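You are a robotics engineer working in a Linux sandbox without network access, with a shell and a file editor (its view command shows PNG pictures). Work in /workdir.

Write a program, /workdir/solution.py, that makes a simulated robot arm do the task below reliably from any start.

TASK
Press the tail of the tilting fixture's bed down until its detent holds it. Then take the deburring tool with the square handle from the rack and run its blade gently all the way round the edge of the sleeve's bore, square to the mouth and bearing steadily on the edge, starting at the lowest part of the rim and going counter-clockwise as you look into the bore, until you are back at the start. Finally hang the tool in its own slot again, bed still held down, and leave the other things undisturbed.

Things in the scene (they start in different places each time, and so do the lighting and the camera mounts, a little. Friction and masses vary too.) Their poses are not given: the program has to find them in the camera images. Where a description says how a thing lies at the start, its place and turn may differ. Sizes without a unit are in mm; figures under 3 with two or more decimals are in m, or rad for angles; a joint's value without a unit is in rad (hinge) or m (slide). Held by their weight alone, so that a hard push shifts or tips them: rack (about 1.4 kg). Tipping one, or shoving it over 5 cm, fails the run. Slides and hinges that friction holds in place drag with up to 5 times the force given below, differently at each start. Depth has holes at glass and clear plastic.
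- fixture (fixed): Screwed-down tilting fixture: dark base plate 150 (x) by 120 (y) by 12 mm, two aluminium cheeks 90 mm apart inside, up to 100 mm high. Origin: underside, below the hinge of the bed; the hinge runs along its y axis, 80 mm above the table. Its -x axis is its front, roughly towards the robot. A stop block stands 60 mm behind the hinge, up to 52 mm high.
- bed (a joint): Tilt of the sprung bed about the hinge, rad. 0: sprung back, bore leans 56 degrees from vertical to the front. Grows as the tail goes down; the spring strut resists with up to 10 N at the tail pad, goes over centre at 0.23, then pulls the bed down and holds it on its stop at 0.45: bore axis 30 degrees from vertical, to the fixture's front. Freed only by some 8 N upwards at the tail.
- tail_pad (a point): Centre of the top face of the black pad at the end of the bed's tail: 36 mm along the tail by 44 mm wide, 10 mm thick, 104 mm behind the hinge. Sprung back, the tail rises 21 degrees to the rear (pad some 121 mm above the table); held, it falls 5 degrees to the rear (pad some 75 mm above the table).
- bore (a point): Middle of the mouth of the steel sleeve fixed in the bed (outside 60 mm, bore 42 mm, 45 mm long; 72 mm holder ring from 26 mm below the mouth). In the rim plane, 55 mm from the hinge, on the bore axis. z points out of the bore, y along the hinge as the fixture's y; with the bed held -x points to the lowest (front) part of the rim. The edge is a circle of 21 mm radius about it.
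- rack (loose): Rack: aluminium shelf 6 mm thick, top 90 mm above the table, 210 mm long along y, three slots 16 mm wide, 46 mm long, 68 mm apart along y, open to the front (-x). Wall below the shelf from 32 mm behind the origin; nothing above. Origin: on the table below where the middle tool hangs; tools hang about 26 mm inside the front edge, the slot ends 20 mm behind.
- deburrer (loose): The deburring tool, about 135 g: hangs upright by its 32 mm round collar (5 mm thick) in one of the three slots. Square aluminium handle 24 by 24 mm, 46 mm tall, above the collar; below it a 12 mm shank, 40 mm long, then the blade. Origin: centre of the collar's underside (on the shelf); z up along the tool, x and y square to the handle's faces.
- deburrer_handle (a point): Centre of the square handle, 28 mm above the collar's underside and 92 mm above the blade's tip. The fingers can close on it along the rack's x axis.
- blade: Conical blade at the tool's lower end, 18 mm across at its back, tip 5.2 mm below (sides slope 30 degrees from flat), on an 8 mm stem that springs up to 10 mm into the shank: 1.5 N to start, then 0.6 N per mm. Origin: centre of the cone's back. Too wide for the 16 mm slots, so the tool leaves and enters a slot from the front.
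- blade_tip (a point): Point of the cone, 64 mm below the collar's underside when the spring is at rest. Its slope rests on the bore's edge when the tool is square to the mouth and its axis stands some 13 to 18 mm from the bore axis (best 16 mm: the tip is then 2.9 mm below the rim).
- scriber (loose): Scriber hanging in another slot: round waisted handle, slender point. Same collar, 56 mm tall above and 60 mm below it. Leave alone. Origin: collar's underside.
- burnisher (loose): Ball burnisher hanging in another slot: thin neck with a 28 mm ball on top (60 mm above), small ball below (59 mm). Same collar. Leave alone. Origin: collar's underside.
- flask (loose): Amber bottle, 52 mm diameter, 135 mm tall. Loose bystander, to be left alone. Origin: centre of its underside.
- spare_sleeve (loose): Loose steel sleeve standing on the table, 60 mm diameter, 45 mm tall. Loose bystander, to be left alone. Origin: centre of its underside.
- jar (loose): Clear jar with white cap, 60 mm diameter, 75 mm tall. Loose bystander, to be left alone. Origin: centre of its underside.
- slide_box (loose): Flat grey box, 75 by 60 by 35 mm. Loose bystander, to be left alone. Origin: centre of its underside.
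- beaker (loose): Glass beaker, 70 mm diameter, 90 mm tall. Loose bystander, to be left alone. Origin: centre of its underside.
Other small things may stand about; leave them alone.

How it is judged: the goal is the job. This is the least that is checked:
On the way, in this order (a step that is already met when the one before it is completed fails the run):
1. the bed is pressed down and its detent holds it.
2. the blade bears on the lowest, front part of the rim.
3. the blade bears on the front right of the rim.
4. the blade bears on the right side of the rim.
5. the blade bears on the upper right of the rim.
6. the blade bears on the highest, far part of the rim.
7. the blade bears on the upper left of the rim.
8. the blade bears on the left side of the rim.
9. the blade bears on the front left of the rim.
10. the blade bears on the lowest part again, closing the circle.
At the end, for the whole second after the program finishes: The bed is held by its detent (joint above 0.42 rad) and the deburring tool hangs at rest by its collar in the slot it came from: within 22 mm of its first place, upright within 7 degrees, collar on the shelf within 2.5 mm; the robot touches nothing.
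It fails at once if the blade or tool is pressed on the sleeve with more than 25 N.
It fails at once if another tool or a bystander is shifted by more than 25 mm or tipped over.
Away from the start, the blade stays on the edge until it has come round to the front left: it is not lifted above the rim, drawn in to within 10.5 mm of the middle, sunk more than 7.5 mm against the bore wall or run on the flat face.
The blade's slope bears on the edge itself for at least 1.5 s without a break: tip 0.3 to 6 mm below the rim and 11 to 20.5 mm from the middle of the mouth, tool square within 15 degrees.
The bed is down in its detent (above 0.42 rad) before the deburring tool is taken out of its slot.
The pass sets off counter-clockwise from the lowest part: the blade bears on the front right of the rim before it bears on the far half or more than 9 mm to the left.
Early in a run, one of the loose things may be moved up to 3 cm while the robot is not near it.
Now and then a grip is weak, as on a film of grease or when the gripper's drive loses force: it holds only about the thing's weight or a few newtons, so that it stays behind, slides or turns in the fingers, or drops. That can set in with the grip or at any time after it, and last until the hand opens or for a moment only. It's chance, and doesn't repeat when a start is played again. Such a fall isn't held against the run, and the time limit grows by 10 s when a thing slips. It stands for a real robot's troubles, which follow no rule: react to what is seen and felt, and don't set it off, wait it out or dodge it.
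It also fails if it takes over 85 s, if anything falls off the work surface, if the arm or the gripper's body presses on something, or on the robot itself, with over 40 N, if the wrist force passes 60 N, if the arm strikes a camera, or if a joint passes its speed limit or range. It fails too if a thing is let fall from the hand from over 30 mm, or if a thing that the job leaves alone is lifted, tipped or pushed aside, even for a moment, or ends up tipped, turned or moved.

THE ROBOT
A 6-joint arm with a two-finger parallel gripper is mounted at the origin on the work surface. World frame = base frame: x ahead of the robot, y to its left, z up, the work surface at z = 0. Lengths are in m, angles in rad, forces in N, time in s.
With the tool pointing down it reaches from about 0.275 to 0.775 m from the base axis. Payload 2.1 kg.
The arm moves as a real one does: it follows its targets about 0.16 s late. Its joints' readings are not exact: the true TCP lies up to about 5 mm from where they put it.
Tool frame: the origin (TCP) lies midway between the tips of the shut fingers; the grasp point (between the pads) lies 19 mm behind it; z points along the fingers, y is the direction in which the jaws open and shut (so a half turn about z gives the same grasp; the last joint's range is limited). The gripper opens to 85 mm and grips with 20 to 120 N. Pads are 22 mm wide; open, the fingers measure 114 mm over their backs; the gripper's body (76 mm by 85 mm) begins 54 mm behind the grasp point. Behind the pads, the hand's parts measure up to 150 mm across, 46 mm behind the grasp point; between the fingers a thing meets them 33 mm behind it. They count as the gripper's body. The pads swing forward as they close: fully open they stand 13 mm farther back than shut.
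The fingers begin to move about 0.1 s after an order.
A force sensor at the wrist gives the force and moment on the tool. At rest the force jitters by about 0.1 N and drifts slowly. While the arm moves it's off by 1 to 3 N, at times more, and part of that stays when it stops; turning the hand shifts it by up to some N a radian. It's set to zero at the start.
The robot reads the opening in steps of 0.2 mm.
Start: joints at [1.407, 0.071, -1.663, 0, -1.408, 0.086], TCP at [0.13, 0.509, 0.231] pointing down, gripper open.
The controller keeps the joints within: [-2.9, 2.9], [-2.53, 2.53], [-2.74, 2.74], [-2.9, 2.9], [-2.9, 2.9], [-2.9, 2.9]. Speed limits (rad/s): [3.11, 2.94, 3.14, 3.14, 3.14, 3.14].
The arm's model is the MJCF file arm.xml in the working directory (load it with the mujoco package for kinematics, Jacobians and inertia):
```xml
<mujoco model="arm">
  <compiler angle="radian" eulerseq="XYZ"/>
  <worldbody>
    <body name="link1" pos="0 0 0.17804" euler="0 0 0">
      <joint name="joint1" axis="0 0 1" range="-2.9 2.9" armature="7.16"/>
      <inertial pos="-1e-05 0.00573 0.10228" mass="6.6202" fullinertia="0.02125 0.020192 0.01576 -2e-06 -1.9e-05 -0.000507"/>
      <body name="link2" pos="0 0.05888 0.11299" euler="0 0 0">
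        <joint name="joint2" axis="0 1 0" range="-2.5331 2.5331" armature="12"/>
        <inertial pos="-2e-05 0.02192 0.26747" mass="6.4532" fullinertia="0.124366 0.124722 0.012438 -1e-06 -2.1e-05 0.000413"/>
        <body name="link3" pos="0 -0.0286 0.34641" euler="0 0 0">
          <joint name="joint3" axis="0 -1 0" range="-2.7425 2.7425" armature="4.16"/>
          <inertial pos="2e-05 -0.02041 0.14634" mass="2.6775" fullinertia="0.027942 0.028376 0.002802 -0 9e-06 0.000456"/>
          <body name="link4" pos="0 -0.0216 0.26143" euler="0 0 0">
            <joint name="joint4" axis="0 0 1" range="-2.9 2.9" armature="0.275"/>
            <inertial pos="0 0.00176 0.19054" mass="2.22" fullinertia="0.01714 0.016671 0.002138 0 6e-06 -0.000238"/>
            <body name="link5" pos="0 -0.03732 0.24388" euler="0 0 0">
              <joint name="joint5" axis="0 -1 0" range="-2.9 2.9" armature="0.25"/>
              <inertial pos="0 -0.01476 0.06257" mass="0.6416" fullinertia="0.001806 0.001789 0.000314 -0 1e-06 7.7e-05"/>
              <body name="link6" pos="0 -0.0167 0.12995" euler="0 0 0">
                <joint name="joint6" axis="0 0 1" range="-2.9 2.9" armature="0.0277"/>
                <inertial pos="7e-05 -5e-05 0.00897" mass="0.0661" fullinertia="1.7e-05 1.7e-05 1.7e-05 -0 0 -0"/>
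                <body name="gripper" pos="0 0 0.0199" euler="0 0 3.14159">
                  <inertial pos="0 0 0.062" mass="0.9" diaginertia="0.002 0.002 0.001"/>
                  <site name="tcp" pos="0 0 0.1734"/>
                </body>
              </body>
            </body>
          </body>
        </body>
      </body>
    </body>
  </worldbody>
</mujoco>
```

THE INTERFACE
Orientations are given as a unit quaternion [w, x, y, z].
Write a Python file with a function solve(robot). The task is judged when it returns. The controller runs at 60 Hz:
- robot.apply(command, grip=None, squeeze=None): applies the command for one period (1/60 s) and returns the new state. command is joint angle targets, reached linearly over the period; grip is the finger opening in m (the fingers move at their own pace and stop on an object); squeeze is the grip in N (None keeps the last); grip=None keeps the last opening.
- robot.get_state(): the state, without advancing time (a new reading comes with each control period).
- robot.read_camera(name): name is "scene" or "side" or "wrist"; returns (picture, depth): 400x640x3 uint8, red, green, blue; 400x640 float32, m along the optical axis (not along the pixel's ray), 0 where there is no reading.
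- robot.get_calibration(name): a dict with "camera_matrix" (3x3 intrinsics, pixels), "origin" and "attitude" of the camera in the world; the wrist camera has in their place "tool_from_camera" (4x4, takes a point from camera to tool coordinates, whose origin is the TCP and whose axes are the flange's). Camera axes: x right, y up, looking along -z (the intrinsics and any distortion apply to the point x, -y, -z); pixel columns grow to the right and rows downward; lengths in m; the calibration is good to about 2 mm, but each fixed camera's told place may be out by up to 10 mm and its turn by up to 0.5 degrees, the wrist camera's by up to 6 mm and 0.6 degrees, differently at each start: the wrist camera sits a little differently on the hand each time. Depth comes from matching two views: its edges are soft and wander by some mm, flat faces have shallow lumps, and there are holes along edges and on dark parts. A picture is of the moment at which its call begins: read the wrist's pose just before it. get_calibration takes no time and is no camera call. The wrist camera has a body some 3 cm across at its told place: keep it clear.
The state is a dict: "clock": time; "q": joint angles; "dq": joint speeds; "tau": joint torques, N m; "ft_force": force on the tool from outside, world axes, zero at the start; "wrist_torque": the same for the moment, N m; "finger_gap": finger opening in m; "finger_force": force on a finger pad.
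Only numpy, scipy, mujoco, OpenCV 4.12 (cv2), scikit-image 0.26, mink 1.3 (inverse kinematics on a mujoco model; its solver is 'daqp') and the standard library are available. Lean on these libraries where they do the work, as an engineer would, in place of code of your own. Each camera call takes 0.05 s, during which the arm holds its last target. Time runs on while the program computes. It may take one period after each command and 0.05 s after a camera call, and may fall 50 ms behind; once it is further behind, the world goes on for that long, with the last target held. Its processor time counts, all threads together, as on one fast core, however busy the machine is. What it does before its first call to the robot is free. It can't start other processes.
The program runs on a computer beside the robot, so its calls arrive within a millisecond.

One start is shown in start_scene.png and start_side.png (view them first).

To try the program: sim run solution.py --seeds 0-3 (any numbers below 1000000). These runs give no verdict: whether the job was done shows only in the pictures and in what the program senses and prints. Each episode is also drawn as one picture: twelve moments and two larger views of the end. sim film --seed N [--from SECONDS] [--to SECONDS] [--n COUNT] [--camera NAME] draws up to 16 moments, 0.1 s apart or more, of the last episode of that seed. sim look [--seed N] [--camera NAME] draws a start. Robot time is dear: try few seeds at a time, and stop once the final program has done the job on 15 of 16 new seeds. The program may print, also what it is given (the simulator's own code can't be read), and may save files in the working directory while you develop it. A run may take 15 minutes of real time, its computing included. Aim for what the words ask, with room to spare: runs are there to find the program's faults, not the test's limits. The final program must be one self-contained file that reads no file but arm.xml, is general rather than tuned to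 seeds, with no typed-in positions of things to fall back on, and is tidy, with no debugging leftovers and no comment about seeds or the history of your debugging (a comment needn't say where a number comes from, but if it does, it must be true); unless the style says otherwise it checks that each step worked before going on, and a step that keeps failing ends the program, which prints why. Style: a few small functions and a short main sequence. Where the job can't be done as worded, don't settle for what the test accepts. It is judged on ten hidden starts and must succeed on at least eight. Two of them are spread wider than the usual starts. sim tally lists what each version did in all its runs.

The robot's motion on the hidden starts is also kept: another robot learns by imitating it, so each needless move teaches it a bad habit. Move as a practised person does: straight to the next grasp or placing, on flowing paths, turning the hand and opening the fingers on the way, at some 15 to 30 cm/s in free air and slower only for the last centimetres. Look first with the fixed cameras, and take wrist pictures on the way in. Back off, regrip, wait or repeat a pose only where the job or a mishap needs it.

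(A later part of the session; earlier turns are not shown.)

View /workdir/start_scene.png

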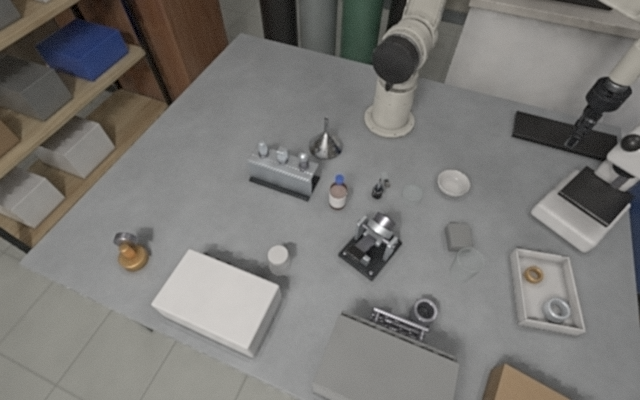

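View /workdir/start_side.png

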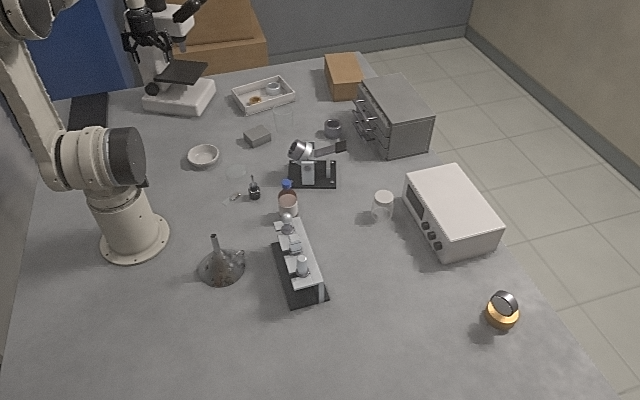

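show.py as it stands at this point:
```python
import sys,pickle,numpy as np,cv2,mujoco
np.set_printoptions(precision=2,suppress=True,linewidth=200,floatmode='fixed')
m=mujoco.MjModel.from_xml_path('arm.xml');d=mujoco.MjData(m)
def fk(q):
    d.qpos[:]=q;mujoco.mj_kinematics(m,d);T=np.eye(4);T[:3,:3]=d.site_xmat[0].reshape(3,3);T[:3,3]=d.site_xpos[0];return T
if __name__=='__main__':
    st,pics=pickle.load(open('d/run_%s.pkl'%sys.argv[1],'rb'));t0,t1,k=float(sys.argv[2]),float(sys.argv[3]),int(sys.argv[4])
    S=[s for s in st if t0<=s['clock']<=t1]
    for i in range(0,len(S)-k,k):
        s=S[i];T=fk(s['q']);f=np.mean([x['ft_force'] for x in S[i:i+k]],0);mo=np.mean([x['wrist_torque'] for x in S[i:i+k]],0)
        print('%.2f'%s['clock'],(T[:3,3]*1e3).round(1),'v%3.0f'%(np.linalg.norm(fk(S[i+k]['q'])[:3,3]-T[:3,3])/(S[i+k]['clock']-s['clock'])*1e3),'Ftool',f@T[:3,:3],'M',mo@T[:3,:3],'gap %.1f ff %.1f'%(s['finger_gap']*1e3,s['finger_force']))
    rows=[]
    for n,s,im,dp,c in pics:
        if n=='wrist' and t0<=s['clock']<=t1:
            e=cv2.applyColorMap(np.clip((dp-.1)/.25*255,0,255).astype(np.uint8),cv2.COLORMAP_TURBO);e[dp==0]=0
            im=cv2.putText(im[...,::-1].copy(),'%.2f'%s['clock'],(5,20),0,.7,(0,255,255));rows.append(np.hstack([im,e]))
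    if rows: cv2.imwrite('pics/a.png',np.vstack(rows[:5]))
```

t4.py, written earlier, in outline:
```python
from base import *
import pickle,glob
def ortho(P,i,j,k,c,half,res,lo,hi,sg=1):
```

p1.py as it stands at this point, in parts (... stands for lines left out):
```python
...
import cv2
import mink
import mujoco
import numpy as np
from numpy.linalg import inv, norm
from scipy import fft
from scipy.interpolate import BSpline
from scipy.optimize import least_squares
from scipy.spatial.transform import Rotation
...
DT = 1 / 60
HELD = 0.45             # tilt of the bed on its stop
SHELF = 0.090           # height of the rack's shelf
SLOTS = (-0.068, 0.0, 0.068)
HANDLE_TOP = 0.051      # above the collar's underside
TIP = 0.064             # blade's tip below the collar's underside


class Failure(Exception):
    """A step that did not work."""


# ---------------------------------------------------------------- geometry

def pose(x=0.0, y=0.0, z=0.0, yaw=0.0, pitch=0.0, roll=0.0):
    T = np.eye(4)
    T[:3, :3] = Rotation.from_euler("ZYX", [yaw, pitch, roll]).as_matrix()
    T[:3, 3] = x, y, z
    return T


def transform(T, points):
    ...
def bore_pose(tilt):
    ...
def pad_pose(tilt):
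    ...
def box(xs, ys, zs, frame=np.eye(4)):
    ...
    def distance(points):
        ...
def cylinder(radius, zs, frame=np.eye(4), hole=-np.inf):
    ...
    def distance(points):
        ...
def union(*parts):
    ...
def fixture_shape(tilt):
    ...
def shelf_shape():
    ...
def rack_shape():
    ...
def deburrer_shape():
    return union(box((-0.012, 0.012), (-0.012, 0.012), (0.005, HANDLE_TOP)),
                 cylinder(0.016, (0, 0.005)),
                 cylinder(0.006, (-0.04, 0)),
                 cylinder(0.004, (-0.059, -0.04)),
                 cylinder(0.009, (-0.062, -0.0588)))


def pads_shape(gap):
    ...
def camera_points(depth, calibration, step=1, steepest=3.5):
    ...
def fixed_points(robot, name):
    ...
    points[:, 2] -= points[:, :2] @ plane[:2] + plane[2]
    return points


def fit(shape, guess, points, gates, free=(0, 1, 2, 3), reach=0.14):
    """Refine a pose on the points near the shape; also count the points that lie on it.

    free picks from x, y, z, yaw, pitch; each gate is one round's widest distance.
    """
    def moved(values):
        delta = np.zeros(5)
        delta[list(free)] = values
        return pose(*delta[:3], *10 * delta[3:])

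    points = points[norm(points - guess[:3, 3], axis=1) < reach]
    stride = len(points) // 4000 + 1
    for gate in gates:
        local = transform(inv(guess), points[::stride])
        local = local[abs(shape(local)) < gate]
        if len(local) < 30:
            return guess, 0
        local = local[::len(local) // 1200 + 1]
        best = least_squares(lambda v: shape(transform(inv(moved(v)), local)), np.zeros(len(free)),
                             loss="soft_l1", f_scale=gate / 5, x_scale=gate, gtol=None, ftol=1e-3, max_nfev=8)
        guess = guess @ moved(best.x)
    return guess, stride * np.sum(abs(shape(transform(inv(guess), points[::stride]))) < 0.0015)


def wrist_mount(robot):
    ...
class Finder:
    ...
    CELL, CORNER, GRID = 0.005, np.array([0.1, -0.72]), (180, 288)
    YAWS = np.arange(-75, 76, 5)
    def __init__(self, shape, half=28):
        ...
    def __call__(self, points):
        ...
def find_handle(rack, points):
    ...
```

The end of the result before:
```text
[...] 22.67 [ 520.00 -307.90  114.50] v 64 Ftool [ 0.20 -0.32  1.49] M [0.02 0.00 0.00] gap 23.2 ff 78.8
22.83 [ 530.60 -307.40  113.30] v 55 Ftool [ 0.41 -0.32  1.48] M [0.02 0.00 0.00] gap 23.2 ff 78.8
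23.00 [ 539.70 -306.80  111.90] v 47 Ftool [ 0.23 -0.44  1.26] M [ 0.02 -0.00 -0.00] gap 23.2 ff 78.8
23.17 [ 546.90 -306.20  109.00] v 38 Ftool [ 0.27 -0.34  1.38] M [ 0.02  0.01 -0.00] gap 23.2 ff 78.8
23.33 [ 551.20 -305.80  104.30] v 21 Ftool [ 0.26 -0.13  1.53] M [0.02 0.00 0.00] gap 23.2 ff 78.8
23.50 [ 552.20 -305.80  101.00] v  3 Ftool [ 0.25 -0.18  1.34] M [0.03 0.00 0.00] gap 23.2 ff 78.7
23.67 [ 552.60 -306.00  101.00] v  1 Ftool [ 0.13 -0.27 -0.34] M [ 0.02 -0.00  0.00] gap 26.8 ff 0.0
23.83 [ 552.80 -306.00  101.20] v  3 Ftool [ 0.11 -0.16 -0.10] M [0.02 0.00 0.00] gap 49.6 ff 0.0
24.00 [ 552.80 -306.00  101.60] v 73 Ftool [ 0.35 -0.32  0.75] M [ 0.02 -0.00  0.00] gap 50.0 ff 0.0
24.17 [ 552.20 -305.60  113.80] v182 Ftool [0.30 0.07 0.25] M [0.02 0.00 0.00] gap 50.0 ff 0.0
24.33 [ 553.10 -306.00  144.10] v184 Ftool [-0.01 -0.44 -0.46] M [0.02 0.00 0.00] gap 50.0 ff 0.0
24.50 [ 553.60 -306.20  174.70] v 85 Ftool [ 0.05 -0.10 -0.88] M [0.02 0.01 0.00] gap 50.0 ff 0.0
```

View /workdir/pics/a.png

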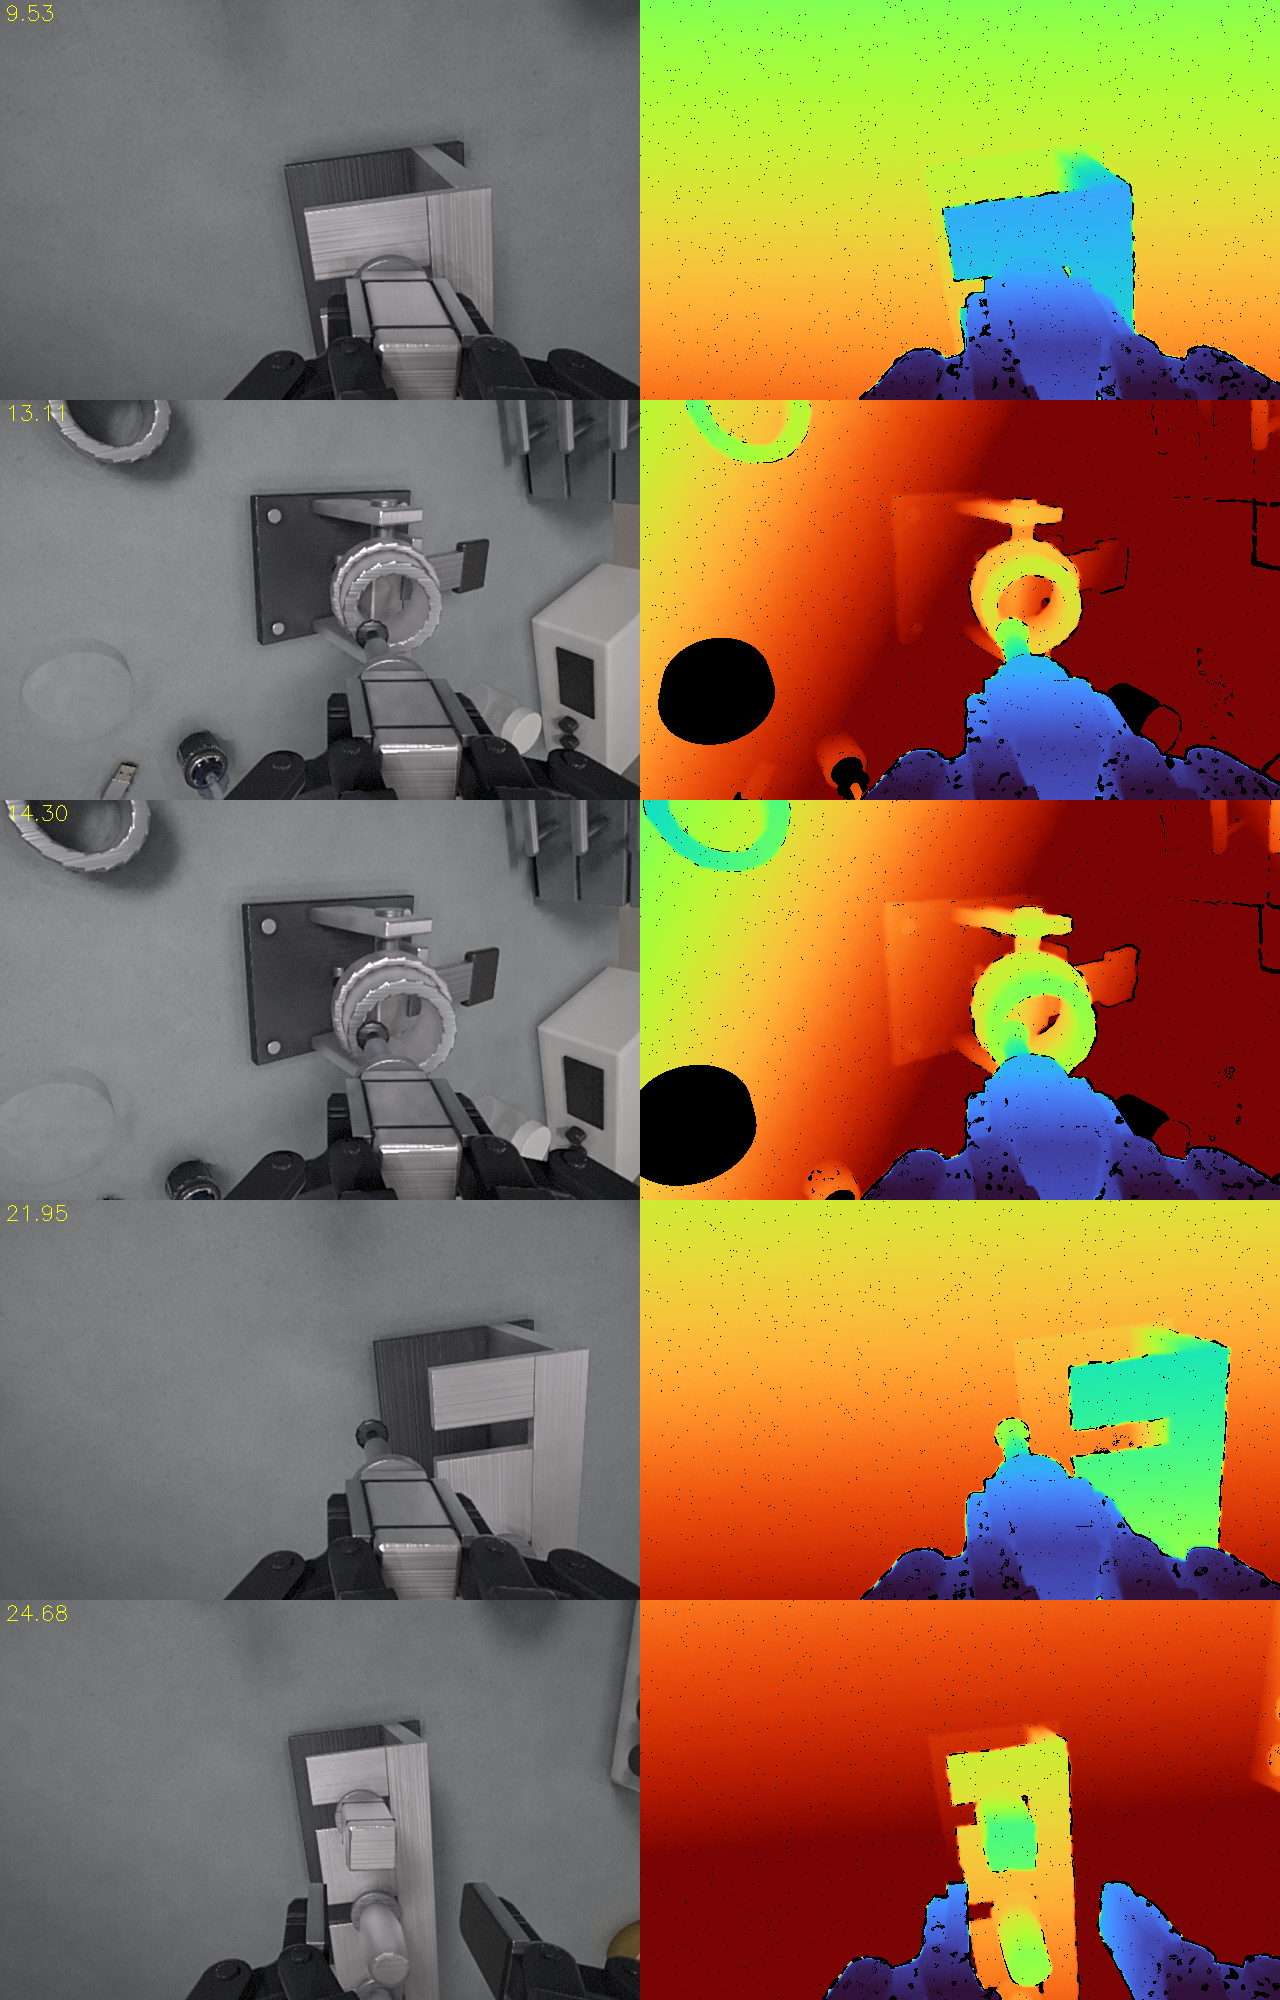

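```bash
cd /workdir; cat > p1b.py <<'E'


def see_fixture(guess, tilt, points, gates=(0.006, 0.002)):
    fixture, count = fit(fixture_shape(tilt), guess, points[points[:, 2] > 0.008], gates, reach=0.19)
    if count < 1000:
        raise Failure("the fixture is not where it was expected")
    return fixture


def see_rack(guess, points):
    rack, count = fit(shelf_shape(), guess, points[abs(points[:, 2] - SHELF) < 0.012],
                      (0.01, 0.004, 0.002), reach=0.17)
    if count < 800:
        raise Failure("the rack is not where it was expected")
    return rack


def see_held(guess, points, tcp):
    """Pose of the deburrer in the hand, from the points in the plane between the jaws."""
    points = transform(inv(tcp), points)
    x, y, z = points.T
    points = points[(abs(x) < 0.06) & (abs(y) < 0.0105) & (z > -0.056) & (z < 0.13)]
    points = points[np.unique(np.rint(points / 0.0015) @ (1e6, 1e3, 1), return_index=True)[1]]
    shape = deburrer_shape()
    near = points[norm(points, axis=1) < 0.05][::4]
    tries = [guess @ pose(z=-slide) if not turn else pose(0, 0, -0.019, pitch=turn) @ pose(z=0.019) @ guess @ pose(z=-slide)
             for slide in np.arange(-0.005, 0.041, 0.005) for turn in np.radians(np.arange(-30, 31, 10))]
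    guess = min(tries, key=lambda T: np.minimum(abs(shape(transform(inv(T), near))), 0.004).sum())
    return fit(shape, guess, points, (0.006, 0.003, 0.0015), free=(0, 1, 2, 4))
E
cat p1.py p1b.py p2.py > lib.py; cat > t7.py <<'E'
from lib import *
from show import fk
from t4 import ortho
import pickle,glob,time
def xyz(T): return np.round([*T[:3,3]*1000,*Rotation.from_matrix(T[:3,:3]).as_euler('ZYX',degrees=True)],1)
G=pose(z=.007)@DOWN
ims=[]
for f in ['47066','92305','27331','32585']:
    st,pics=pickle.load(open('d/run_%s.pkl'%f,'rb'))
    class Rb:
        def get_calibration(s,n): return pics[0][4]
        def read_camera(s,n): return pics[0][2:4]
        def get_state(s): return pics[0][1]
    C=wrist_mount(Rb())
    for k in (6,7,8,9):
        n,s,im,d,c=pics[k];P=transform(C,camera_points(d,c));t=time.process_time()
        h,n=see_held(inv(G),P,np.eye(4));t=time.process_time()-t
        h2,n2=see_held(pose(0,0,-.019,pitch=.25)@pose(z=.019)@inv(G)@pose(z=.022),P,np.eye(4))
        print(f,k,xyz(G@h),n,'tip',(G@h@pose(z=-.064))[:3,3]*1e3,xyz(G@h2),n2,round(t,3))
        if k==7:
            L=transform(inv(h),P);L=L[(abs(L[:,:2]).max(1)<.03)&(L[:,2]>-.07)];L=np.c_[L,deburrer_shape()(L)]
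            ims.append(np.vstack([ortho(L,0,2,3,(0,0),.07,.00035,-.003,.003),ortho(L[abs(L[:,0])<.0105],1,2,3,(0,0),.07,.00035,-.003,.003),ortho(L[L[:,2]<-.05],0,1,3,(0,0),.02,.0001,-.003,.003)]))
    t0=pics[8][1]['clock'];S=[s for s in st if t0+.3<s['clock']<t0+4.6];z=fk(S[0]['q'])[:3,2]
    tare=np.mean([s['ft_force'] for s in st if t0-.75<s['clock']<t0-.5],0)
    print(np.array([-(np.mean([s['ft_force'] for s in S[i:i+20]],0)-tare)@z for i in range(0,len(S)-19,20)]))
cv2.imwrite('pics/a.png',np.hstack(ims))
E
python t7.py
```

View /workdir/pics/a.png

```text
47066 6 [ 0.50 -0.20 -1.20 -0.00  1.60  0.00] 1276 tip [ -1.22  -0.24 -65.23] [ 2.10  2.20 -1.60 -0.00 -0.30  4.30] 1159 0.391
47066 7 [ 0.40 -0.40 -1.20 -0.00  1.50 -0.00] 1373 tip [ -1.26  -0.41 -65.15] [ 2.30  2.00 -1.50 -0.00 -0.40  4.30] 1127 0.303
47066 8 [-0.40 -0.30 -1.20 -0.00  2.90  0.00] 1354 tip [ -3.60  -0.32 -65.16] [ 1.10  2.20 -1.40  0.10  1.80  4.30] 1143 0.253
47066 9 [-0.40 -0.30 -1.30 -0.00  0.40 -0.00] 1313 tip [ -0.84  -0.30 -65.34] [ 2.30  2.00 -1.50 -0.00 -0.60  4.30] 1099 0.258
[3.11 3.28 3.24 2.85 2.84 2.89 2.73 2.77 2.49 2.95 2.95 3.08]
92305 6 [-0.30 -0.80 -1.30 -0.00  0.00  0.00] 1272 tip [ -0.29  -0.78 -65.26] [ 2.40  1.70 -1.50 -0.00 -0.60  4.30] 1212 0.4
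92305 7 [ 1.00 -0.80 -1.10 -0.00  1.00 -0.00] 1368 tip [ -0.14  -0.79 -65.12] [ 2.40  1.60 -1.30 -0.00 -0.50  4.30] 1203 0.385
92305 8 [-0.50 -0.80 -1.10 -0.00  2.70  0.00] 1390 tip [ -3.52  -0.82 -65.04] [ 0.70  1.80 -1.30  0.20  2.30  4.30] 1221 0.274
92305 9 [ 1.00 -0.80 -1.10 -0.00  1.10 -0.00] 1346 tip [ -0.29  -0.80 -65.13] [ 2.20  1.50 -1.30 -0.00 -0.30  4.30] 1169 0.297
[3.13 3.12 3.20 3.19 3.18 3.10 3.14 2.84 2.83 2.86 2.97 3.05]
27331 6 [-1.20 -0.90 -1.20  0.00 -0.60  0.00] 1220 tip [ -0.53  -0.92 -65.18] [-2.10  1.40 -1.50  0.00  0.20  4.30] 1136 0.43
27331 7 [ 0.90 -0.90 -1.30 -0.00  1.20 -0.00] 1251 tip [ -0.38  -0.94 -65.28] [ 2.70  1.30 -1.50 -0.10 -1.10  4.30] 1108 0.383
27331 8 [-0.10 -1.00 -1.20 -0.00  2.30 -0.00] 1318 tip [ -2.65  -1.01 -65.11] [-0.00  1.30 -1.30  0.20  2.80  4.30] 1122 0.398
27331 9 [-1.10 -0.90 -1.40  0.00 -1.00  0.00] 1261 tip [  0.02  -0.90 -65.42] [ 2.70  1.30 -1.40 -0.10 -1.50  4.30] 1105 0.416
[2.64 3.00 3.00 3.37 3.48 3.48 3.38 3.40 3.22 2.92 2.70 2.57]
32585 6 [-1.00 -1.40 -0.60  0.00 -1.20 -0.00] 1201 tip [  0.33  -1.39 -64.59] [-1.80  1.10 -0.90 -0.00 -0.30  4.30] 1065 0.325
32585 7 [ 0.80 -1.60 -0.40 -0.00  1.70 -0.00] 1285 tip [ -1.13  -1.57 -64.40] [ 1.90  0.90 -0.60  0.00  0.20  4.30] 1036 0.428
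32585 8 [-1.10 -1.50 -0.30 -0.00  3.70  0.00] 1306 tip [ -5.31  -1.53 -64.14] [ 0.80  0.80 -0.50  0.20  2.10  4.30] 1110 0.399
32585 9 [ 1.10 -1.40 -0.30 -0.00  1.40 -0.00] 1309 tip [ -0.51  -1.44 -64.32] [ 2.10  0.80 -0.60 -0.00 -0.10  4.30] 1083 0.362
[3.88 3.58 3.46 3.33 3.30 2.89 2.74 2.62 2.67 2.75 2.91 3.08]
```

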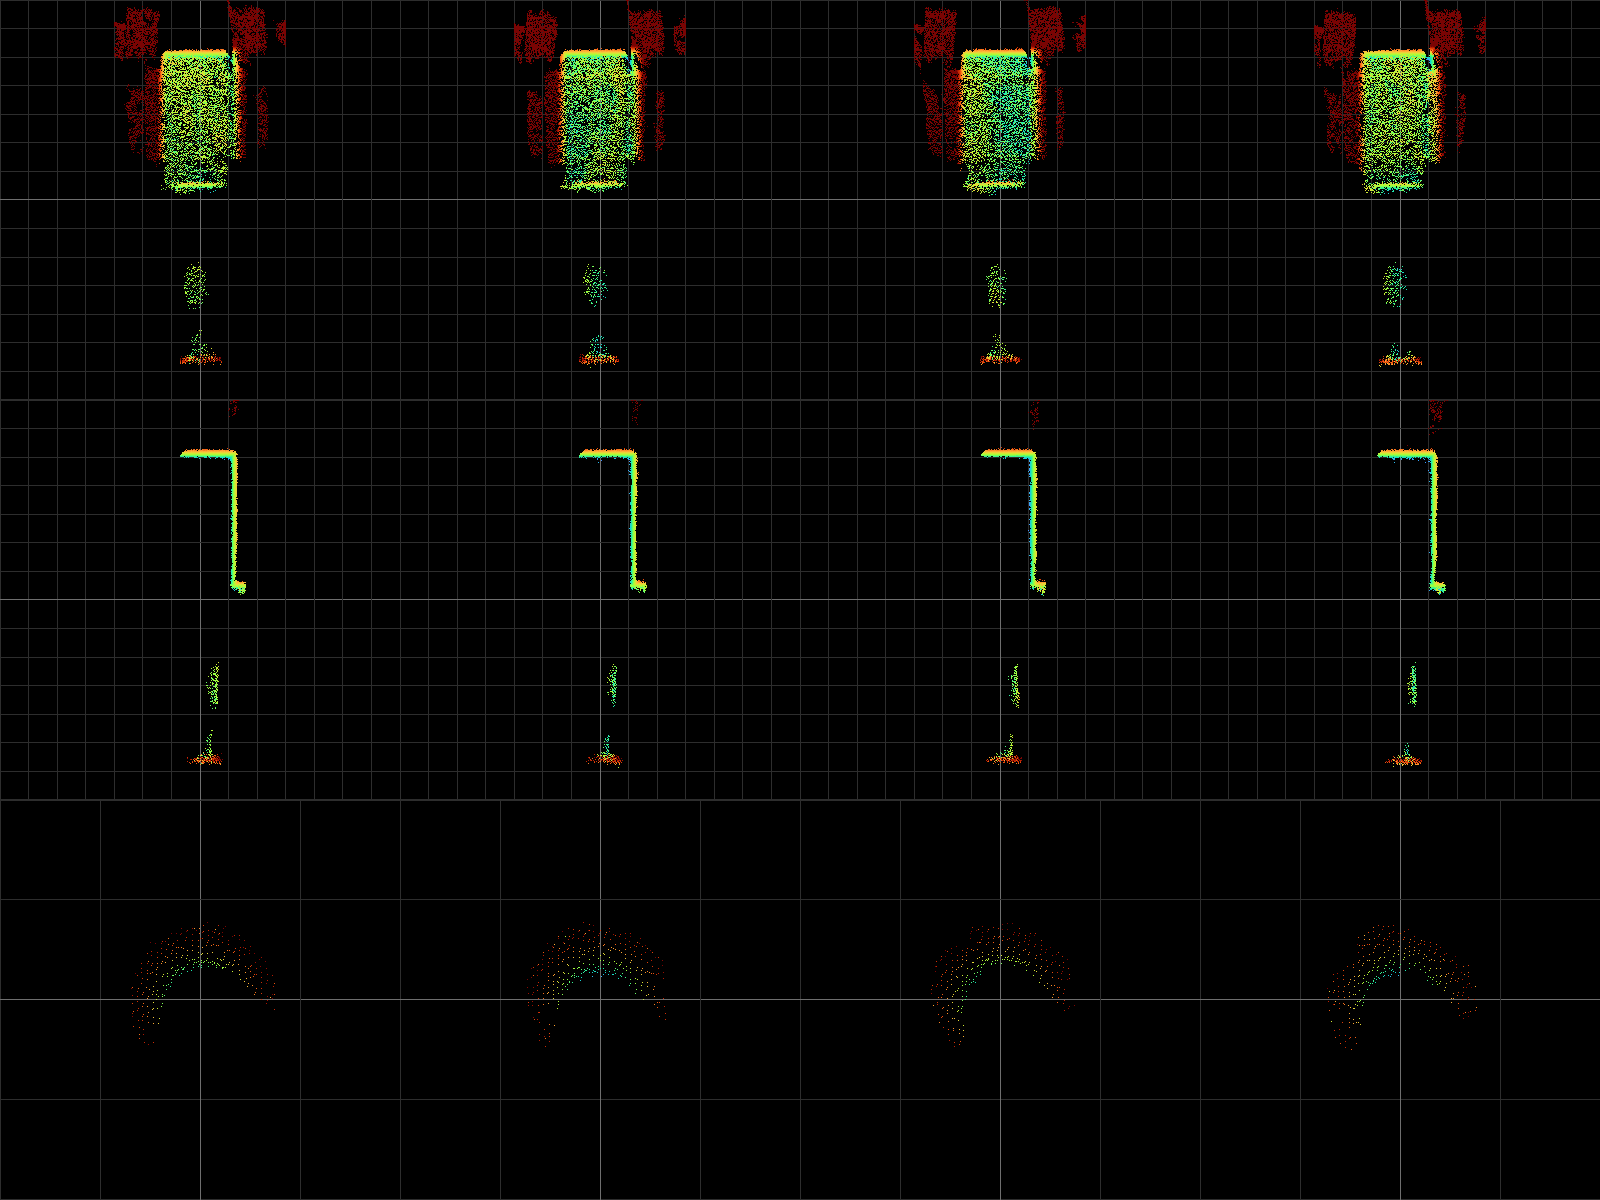

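```bash
cd /workdir; python - <<'E'
s=open('p1.py').read()
s=s.replace("delta = np.zeros(5)","delta = np.zeros(6)").replace("x, y, z, yaw, pitch; each","x, y, z, yaw, pitch, roll; each")
s=s.replace("cylinder(0.009, (-0.062, -0.0588))","cylinder(0.009, (-0.06, -0.0565))").replace("cylinder(0.004, (-0.059, -0.04))","cylinder(0.004, (-0.06, -0.04))")
open('p1.py','w').write(s)
s=open('p1b.py').read()
s=s[:s.index('def see_held')]+'''SLIPS = np.array([pose(z=0.028) @ pose(roll=turn) @ pose(z=-0.028 - slide)
                  for slide in np.arange(-0.005, 0.041, 0.005) for turn in np.radians(np.arange(-40, 41, 8))])


def see_held(guess, points, tcp):
    """Pose of the deburrer in the hand; it may have slid or turned between the jaws."""
    points = transform(inv(tcp), points)
    points = points[(abs(points[:, 1]) < 0.0105) & (points[:, 2] > -0.056) & (norm(points, axis=1) < 0.12)]
    points = points[np.unique(np.rint(points / 0.0015) @ (1e6, 1e3, 1), return_index=True)[1]]
    shape, near = deburrer_shape(), points[::8]
    tries = guess @ SLIPS
    misfit = abs(shape(np.vstack([transform(T, near) for T in inv(tries)]))).reshape(len(tries), -1)
    held, count = fit(shape, tries[np.minimum(misfit, 0.004).sum(1).argmin()], points,
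                      (0.005, 0.0015), free=(0, 1, 2, 5))
    if count < 300:
        raise Dropped("the tool is not seen in the hand")
    return held
'''
open('p1b.py','w').write(s)
s=open('p1.py').read()
s=s.replace('''that did not work."""
''','''that did not work."""


class Dropped(Failure):
    """The tool has left the hand."""
''')
open('p1.py','w').write(s)
E
cat > p3.py <<'E'


# -------------------------------------------------------------------- task

FAST = 0.28
GRASP = pose(z=0.007) @ DOWN   # the hand on the handle, fingertips just above the collar
FRONT = -0.044                 # rack x at which the blade is clear of the shelf
EDGE_RADIUS, EDGE_DEPTH = 0.016, 0.0029
EDGE_FORCE = 2.8


def xyz(T): return np.round([*T[:3,3]*1000,*Rotation.from_matrix(T[:3,:3]).as_euler('ZYX',degrees=True)],1).tolist()


def press_bed(arm, fixture):
    """Push the tail over centre with shut fingers; returns the fixture's refined pose."""
    def on_pad(tilt, above=0.0):
        return fixture @ pose(*pad_pose(tilt)[:3, 3] + (0, 0, above)) @ DOWN

    inward = arm.goal.copy()   # leave the start towards the base, away from the tall things round the bench
    inward[:2, 3] = 0.35 * (arm.goal[:2, 3] + fixture[:2, 3])
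    arm.grip = 0.0
    arm.move((inward, FAST), (on_pad(0, 0.12), FAST), (on_pad(0, 0.035), 0.15))
    fixture = see_fixture(fixture, 0, arm.look()[0], (0.015, 0.006, 0.002))
    for tilt in (0.37, 0.41, 0.43):
        approach = [(on_pad(0, 0.005), 0.07), (on_pad(0.2), 0.05)] if tilt == 0.37 else []
        arm.move(*approach, (on_pad(tilt), 0.05), until=lambda: arm.force(2)[2] > 30)
        arm.wait(0.15)
        points = arm.look()[0]
        x, y, z = transform(inv(fixture @ pad_pose(HELD)), points).T
        tail = z[(x > -0.06) & (x < -0.02) & (abs(y) < 0.01) & (abs(z) < 0.04)]
        print('tail',np.median(tail),arm.force())
        if len(tail) and np.median(tail) < 0.002:
            return fixture, on_pad(HELD, 0.17)
    raise Failure("the detent does not hold the bed")


def without(shape, frame, points):
    """The points that do not lie on a shape."""
    points = points.copy()
    return points[shape(transform(inv(frame), points)) > 0.003]


def slipped(held, before):
    """How far the blade's tip has moved in the hand."""
    return norm((held - before) @ (0, 0, -TIP, 1))


def take_tool(arm, rack, tool):
    """Grip the hanging deburrer and lift it in its slot; returns its pose in the hand."""
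    arm.grip = 0.05
    arm.move((tool @ pose(z=0.085) @ GRASP, 0.2), (tool @ pose(z=0.05) @ GRASP, 0.15), (tool @ GRASP, 0.08))
    for _ in range(4):
        arm.wait(0.08)
        arm.grip = 0.0
        arm.wait(0.4)
        arm.move((tool @ pose(z=0.022) @ GRASP, 0.08))
        points, tcp = arm.look(1)
        held = see_held(inv(GRASP), points[points[:, 2] > rack[2, 3] + SHELF + 0.003], tcp)
        print('lift',arm.state['clock'],xyz(GRASP@held),arm.state['finger_force'])
        if slipped(held, inv(GRASP)) < 0.005:
            return held
        arm.move((tool @ pose(z=0.001) @ inv(held), 0.06))
        arm.wait(0.15)
        arm.grip = 0.05
        arm.wait(0.3)
        arm.move((tool @ GRASP, 0.08))
    raise Failure("the tool keeps slipping out of the grip")


def carry(arm, *legs, limit=10):
    """Move with the tool; returns True if it met something."""
    def trouble():
        if arm.state["finger_gap"] < 0.012:
            raise Dropped("the tool fell from the hand")
        return norm(arm.force()) > limit
    return arm.move(*legs, until=trouble)


def run_edge(arm, fixture, held):
    """Set the blade on the lowest part of the edge and run it once round."""
    def on_edge(angle, above):
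        x, y = -EDGE_RADIUS * np.cos(angle), -EDGE_RADIUS * np.sin(angle)
        return bore @ pose(x, y, TIP - EDGE_DEPTH + above) @ inv(held)

    points, tcp = arm.look(1)
    fixture = see_fixture(fixture, HELD, points[::3])
    bore = fixture @ bore_pose(HELD)
    held = see_held(held, points, tcp)
    print('bore',arm.state['clock'],xyz(GRASP@held))
    angle, above, rate, slack, checked = 0.0, 0.003, 0.0, 0.0, -1.0
    if carry(arm, (on_edge(0, 0.015), 0.08), (on_edge(0, above), 0.03)):
        raise Failure("the tool met something on its way to the edge")
    tare = arm.force(10)
    loads=[]
    while angle < 2 * np.pi + 0.3:
        load = (arm.force() - tare) @ bore[:3, 2]
        loads.append((angle,load,above*1e3))
        above = np.clip(above + 0.004 * (load - EDGE_FORCE) * DT, -0.0035, 0.01)
        bearing = load > 1.3 or angle < checked + 0.7 and checked >= 0
        rate += np.clip(1.35 * bearing - rate, -8 * DT, 4 * DT)
        angle += rate * DT
        slack = 0 if bearing or above > -0.003 else slack + DT
        carry(arm, limit=15) if False else arm.step(on_edge(angle, above))
        if arm.state["finger_gap"] < 0.012:
            raise Dropped("the tool fell from the hand")
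        if slack > 0.25:
            points, tcp = arm.look(1)
            held = see_held(held, points[transform(inv(bore), points)[:, 2] > 0.008], tcp)
            print('reseat',arm.state['clock'],angle,xyz(GRASP@held))
            checked, angle, above, slack = angle, max(angle - 0.3, 0), -0.002, 0
            carry(arm, (on_edge(angle, above), 0.02))
    print(np.round(loads[::25],1).T.tolist())
    return held, on_edge(angle, 0.08)


def hang_tool(arm, rack, place, held, leave):
    """Bring the tool into its slot from the front and let go; place is (x, y, yaw) in the rack."""
    def at(x, z):
        return rack @ pose(x, place[1], SHELF + z, place[2]) @ inv(held)

    carry(arm, (leave, 0.15), (at(FRONT - 0.004, 0.17), FAST), (at(FRONT - 0.004, 0.09), 0.22), (at(FRONT - 0.004, 0.03), 0.12))
    for _ in range(3):
        arm.wait(0.05)
        points, tcp = arm.look(1)
        rack = see_rack(rack, points[::3])
        held = see_held(held, points[transform(inv(rack), points)[:, 0] < -0.03], tcp)
        print('hang',arm.state['clock'],xyz(GRASP@held),xyz(rack))
        if not carry(arm, (at(FRONT + 0.004, 0.02), 0.08), (at(place[0], 0.015), 0.07), (at(place[0], 0.0005), 0.04), limit=5):
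            break
        print('blocked',arm.force())
        carry(arm, (at(FRONT - 0.004, 0.03), 0.06), limit=np.inf)
    else:
        raise Failure("the tool does not go into its slot")
    arm.wait(0.1)
    arm.grip = 0.05
    arm.wait(0.25)
    arm.move((at(place[0], 0.09), 0.2))
    slot, tool = find_handle(rack, arm.look()[0])
    print('end',xyz(inv(rack)@tool))


def solve(robot):
    find_fixture, find_rack = Finder(fixture_shape(0)), Finder(rack_shape())
    try:
        arm = Arm(robot)
        points = np.vstack([fixed_points(robot, name) for name in ("scene", "side")])
        rack = find_rack(points)
        fixture, leave = press_bed(arm, find_fixture(points))
        arm.grip = 0.06
        arm.move((leave, FAST), (rack @ pose(0, 0.02, 0.25) @ DOWN, FAST), (rack @ pose(0, 0.02, 0.22) @ DOWN, 0.2))
        points = arm.look()[0]
        rack0=rack
        rack = see_rack(find_rack(points), points)
        slot, tool = find_handle(rack, points)
        local = inv(rack) @ tool
        print('F',xyz(fixture),'R',xyz(rack0),xyz(rack),'D',xyz(local))
        place = local[0, 3], slot, np.arctan2(local[1, 0], local[0, 0])
        held = take_tool(arm, rack, tool)
        out = [rack @ pose(FRONT, local[1, 3], SHELF + z, place[2]) @ inv(held) for z in (0.028, 0.05, 0.1, 0.17)]
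        over = [fixture @ bore_pose(HELD) @ pose(-EDGE_RADIUS, 0, TIP + z) @ inv(held) for z in (0.08, 0.035)]
        carry(arm, *zip(out + over, (0.09, 0.14, 0.22, FAST, FAST, 0.12)))
        arm.wait(0.05)
        held, leave = run_edge(arm, fixture, held)
        hang_tool(arm, rack, place, held, leave)
    except Failure as failure:
        print("Stopped:", failure)
E
cat p1.py p1b.py p2.py p3.py logwrap.py > dev.py; sim run dev.py --seeds 4-11 | grep -v drawn
```

```text
seed 4: ran (25.95 s, 0.22 s of it while the program computed)
  peaks (forces smoothed over 0.04 s; joint_speed as a share of its limit): {'wrist_N': 10.11, 'joint_speed': 0.34}
  printed:
    tail -0.00032814237905912785 [ 0.15809788  0.00273689 -0.25827256]
    F [498.5, 194.2, 0.5, -18.4, 0.0, 0.0] R [470.0, -250.0, 0.0, -15.0, 0.0, 0.0] [474.9, -249.2, 0.7, -14.8, 0.0, 0.0] D [-0.3, 2.5, 90.0, 1.1, 0.0, 0.0]
    lift 9.1667 [-0.5, -1.3, -1.1, 0.0, 0.0, -0.7] 78.3353841304779
    bore 12.7167 [-0.4, -1.3, -1.1, 0.0, 0.0, -0.6]
    [[0.0, 0.0, 0.2, 0.8, 1.3, 1.9, 2.4, 3.0, 3.6, 4.1, 4.7, 5.3, 5.8, 6.4], [-0.0, 0.1, 3.0, 2.6, 3.0, 2.7, 2.7, 3.0, 2.9, 2.8, 2.6, 2.8, 2.8, 2.8], [3.0, -1.7, -3.4, -3.0, -3.3, -2.8, -3.0, -3.0, -3.0, -2.9, -3.1, -3.0, -3.2, -3.2]]
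    hang 22.3417 [0.1, -1.2, -1.1, 0.0, 0.0, -0.4] [474.3, -247.5, 0.4, -14.4, 0.0, 0.0]
    end [-1.0, 0.8, 90.0, 1.9, 0.0, 0.0]
    d/run_4024.pkl
seed 5: ran (26.12 s, 0.3 s of it while the program computed)
  peaks (forces smoothed over 0.04 s; joint_speed as a share of its limit): {'wrist_N': 10.84, 'joint_speed': 0.3}
  printed:
    tail -0.0004575016453505082 [ 0.10560731 -0.13706771 -0.02186493]
    F [492.8, 2.8, 0.8, -9.1, 0.0, 0.0] R [555.0, -335.0, 0.0, -20.0, 0.0, 0.0] [555.6, -329.9, 1.5, -18.6, 0.0, 0.0] D [-2.3, -64.0, 90.0, -6.3, 0.0, 0.0]
    lift 9.6167 [1.7, -1.9, -1.7, 0.0, 0.0, 0.4] 79.02603149414062
    bore 12.9833 [0.3, -2.1, -1.2, 0.0, 0.0, 0.1]
    [[0.0, 0.0, 0.1, 0.7, 1.2, 1.8, 2.3, 2.9, 3.5, 4.0, 4.6, 5.2, 5.7, 6.3], [0.0, 0.2, 2.7, 3.3, 2.6, 3.0, 2.8, 3.0, 2.8, 2.8, 2.5, 2.9, 2.7, 2.7], [3.0, -1.4, -3.5, -3.1, -3.1, -3.3, -3.1, -3.1, -2.8, -2.9, -3.4, -3.4, -3.5, -3.5]]
    hang 22.5083 [0.4, -2.1, -1.4, 0.0, 0.0, 0.0] [556.8, -328.6, 1.2, -18.5, 0.0, 0.0]
    end [-3.6, -66.8, 90.0, -4.7, 0.0, 0.0]
    d/run_29470.pkl
seed 6: ran (25.23 s, 0.28 s of it while the program computed)
  peaks (forces smoothed over 0.04 s; joint_speed as a share of its limit): {'wrist_N': 9.94, 'joint_speed': 0.35}
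  printed:
    tail -0.0004299265208154712 [-0.30329535  0.05860566  0.00468187]
    F [470.9, 129.0, 1.2, -5.0, 0.0, 0.0] R [430.0, -245.0, 0.0, -10.0, 0.0, 0.0] [421.7, -246.1, 1.3, -9.4, 0.0, 0.0] D [-3.7, 3.6, 90.0, 6.1, 0.0, 0.0]
    lift 9.2 [-0.3, -0.9, -1.1, 0.0, 0.0, -0.3] 78.26478838920593
    bore 12.3833 [0.9, -0.9, -1.1, 0.0, 0.0, -0.2]
    [[0.0, 0.0, 0.3, 0.8, 1.4, 1.9, 2.5, 3.1, 3.6, 4.2, 4.8, 5.3, 5.9, 6.4], [0.0, 0.3, 3.0, 2.9, 2.5, 2.4, 2.5, 3.0, 2.6, 3.1, 2.8, 3.0, 3.0, 2.9], [3.0, -1.5, -2.5, -2.0, -1.9, -2.4, -2.9, -3.3, -3.5, -3.4, -3.2, -3.3, -2.9, -2.4]]
    hang 21.65 [0.1, -1.0, -1.2, 0.0, 0.0, -0.4] [422.1, -244.1, 0.9, -9.1, 0.0, 0.0]
    end [-4.2, 0.7, 90.0, 7.4, 0.0, 0.0]
    d/run_73106.pkl
seed 7: ran (28.82 s, 0.24 s of it while the program computed)
  peaks (forces smoothed over 0.04 s; joint_speed as a share of its limit): {'wrist_N': 7.9, 'joint_speed': 0.3}
  printed:
    tail -0.00024095491371016464 [-0.28583593  0.08181771 -0.04178605]
    F [541.6, 218.4, 0.4, -11.9, 0.0, 0.0] R [525.0, -370.0, 0.0, 5.0, 0.0, 0.0] [532.4, -376.0, 1.0, 5.5, 0.0, 0.0] D [4.6, -64.1, 90.0, -4.6, 0.0, 0.0]
    lift 10.1333 [-0.2, -2.2, -1.1, 0.0, 0.0, -0.6] 79.27602767944336
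    bore 14.6167 [-0.0, -2.3, -1.0, 0.0, 0.0, -0.5]
    [[0.0, 0.0, 0.2, 0.7, 1.3, 1.9, 2.4, 3.0, 3.5, 4.1, 4.7, 5.2, 5.8, 6.4], [-0.1, 0.1, 2.7, 2.8, 3.3, 2.3, 2.9, 3.1, 2.5, 2.2, 2.8, 2.7, 2.7, 2.8], [3.0, -1.8, -3.5, -3.3, -3.1, -2.9, -3.1, -2.7, -2.8, -3.3, -3.5, -3.5, -3.5, -3.5]]
    hang 25.1333 [-0.4, -2.2, -1.1, 0.0, 0.0, -0.5] [529.9, -373.7, 0.5, 6.6, 0.0, 0.0]
    end [4.7, -67.1, 90.0, -5.1, 0.0, 0.0]
    d/run_78851.pkl
seed 8: ran (27.77 s, 0.28 s of it while the program computed)
  peaks (forces smoothed over 0.04 s; joint_speed as a share of its limit): {'wrist_N': 10.33, 'joint_speed': 0.29}
  printed:
    tail 0.0001719846404213965 [0.26740048 0.13978947 0.01668661]
    F [518.9, 156.5, -0.7, 13.4, 0.0, 0.0] R [520.0, -370.0, 0.0, -10.0, 0.0, 0.0] [519.2, -360.3, 0.0, -7.7, 0.0, 0.0] D [-4.5, -65.2, 90.0, 0.1, 0.0, 0.0]
    lift 10.1917 [-1.9, -1.6, -0.6, 0.0, 0.0, -0.6] 77.59414949454367
    bore 14.075 [-1.8, -1.5, -0.6, 0.0, 0.0, -0.5]
    [[0.0, 0.0, 0.1, 0.6, 1.1, 1.7, 2.3, 2.8, 3.4, 3.9, 4.5, 5.1, 5.6, 6.2], [0.0, 0.3, 2.4, 2.6, 3.0, 3.2, 3.1, 2.9, 2.9, 2.7, 2.6, 2.4, 2.5, 2.5], [3.0, -1.2, -3.5, -3.5, -3.4, -2.8, -1.9, -1.3, -1.0, -0.7, -1.1, -1.7, -2.4, -3.2]]
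    hang 24.2417 [-1.7, -1.6, -0.3, 0.0, 0.0, -0.5] [518.2, -358.5, 0.3, -8.3, 0.0, 0.0]
    end [-3.5, -67.0, 90.0, -5.6, 0.0, 0.0]
    d/run_3146.pkl
seed 9: ran (25.42 s, 0.17 s of it while the program computed)
  peaks (forces smoothed over 0.04 s; joint_speed as a share of its limit): {'wrist_N': 8.85, 'joint_speed': 0.31}
  printed:
    tail 9.260771181952843e-05 [-0.03704912  0.10210829 -0.16780595]
    F [485.7, 80.0, -0.3, 13.6, 0.0, 0.0] R [455.0, -350.0, 0.0, 10.0, 0.0, 0.0] [460.0, -351.7, 0.0, 9.7, 0.0, 0.0] D [-2.3, 68.6, 90.0, -5.0, 0.0, 0.0]
    lift 9.6083 [-0.2, -1.6, -0.3, 0.0, 0.0, 0.2] 78.88705372810364
    bore 12.725 [0.2, -1.7, -0.1, 0.0, 0.0, 0.3]
    [[0.0, 0.0, 0.3, 0.9, 1.4, 2.0, 2.6, 3.1, 3.7, 4.2, 4.8, 5.4, 5.9, 6.5], [-0.1, 0.7, 2.9, 3.1, 2.8, 3.1, 2.8, 2.8, 2.9, 2.6, 2.7, 2.7, 2.8, 3.2], [3.0, -1.8, -2.5, -2.0, -1.9, -2.0, -1.8, -1.9, -1.9, -2.0, -2.1, -2.2, -2.1, -2.0]]
    hang 21.875 [-0.1, -1.7, -0.3, 0.0, 0.0, 0.1] [458.8, -352.1, 0.4, 9.5, 0.0, 0.0]
    end [-2.5, 69.1, 90.0, -3.6, 0.0, 0.0]
    d/run_98047.pkl
seed 10: ran (26.36 s, 0.23 s of it while the program computed)
  peaks (forces smoothed over 0.04 s; joint_speed as a share of its limit): {'wrist_N': 9.31, 'joint_speed': 0.35}
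  printed:
    tail -0.0005363916977165484 [-0.12526475 -0.18614502 -0.23241616]
    F [557.0, 32.2, 1.1, -15.5, 0.0, 0.0] R [465.0, -280.0, 0.0, 5.0, 0.0, 0.0] [461.4, -289.0, 1.0, 7.2, 0.0, 0.0] D [2.0, -64.4, 90.0, -2.0, 0.0, 0.0]
    lift 9.85 [-1.8, -2.3, -1.2, 0.0, 0.0, -0.1] 78.95214915275574
    bore 13.2833 [-0.2, -2.4, -1.2, 0.0, 0.0, -0.3]
    [[0.0, 0.0, 0.2, 0.8, 1.3, 1.9, 2.5, 3.0, 3.6, 4.1, 4.7, 5.3, 5.8, 6.4], [0.0, 0.1, 2.8, 3.0, 2.4, 2.5, 2.7, 2.5, 2.6, 2.7, 2.8, 2.8, 3.0, 3.0], [3.0, -1.7, -3.2, -3.0, -2.8, -3.3, -3.5, -3.5, -3.5, -3.5, -3.5, -3.4, -3.3, -3.0]]
    hang 22.7917 [-0.1, -2.4, -1.1, 0.0, 0.0, -0.3] [461.7, -287.7, 0.5, 7.3, 0.0, 0.0]
    end [1.1, -66.5, 90.0, -1.3, 0.0, 0.0]
    d/run_78101.pkl
seed 11: ran (27.39 s, 0.29 s of it while the program computed)
  peaks (forces smoothed over 0.04 s; joint_speed as a share of its limit): {'wrist_N': 10.39, 'joint_speed': 0.31}
  printed:
    tail -0.0001885626965566073 [-0.03662703 -0.05739911 -0.07314726]
    F [598.2, 130.1, -0.4, -20.6, 0.0, 0.0] R [345.0, -360.0, 0.0, -15.0, 0.0, 0.0] [344.7, -357.2, 0.4, -15.9, 0.0, 0.0] D [0.0, 69.6, 90.0, 0.5, 0.0, 0.0]
    lift 10.3583 [1.7, -0.5, -1.2, 0.0, 0.0, -0.5] 79.08484697341919
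    bore 14.0083 [0.8, -0.5, -1.1, 0.0, 0.0, -0.3]
    [[0.0, 0.0, 0.1, 0.6, 1.2, 1.8, 2.3, 2.9, 3.5, 4.0, 4.6, 5.1, 5.7, 6.3], [0.0, 0.0, 2.4, 2.5, 3.0, 2.5, 2.9, 3.2, 2.8, 2.9, 2.8, 2.4, 2.3, 2.7], [3.0, -1.7, -3.5, -3.5, -3.5, -3.5, -3.5, -3.3, -2.7, -2.8, -2.7, -2.8, -3.4, -3.5]]
    hang 23.8167 [0.4, -0.6, -1.1, 0.0, 0.0, -0.5] [343.0, -355.1, 0.7, -15.4, 0.0, 0.0]
    end [0.4, 68.8, 90.0, 1.3, 0.0, 0.0]
    d/run_87140.pkl
8 run
```

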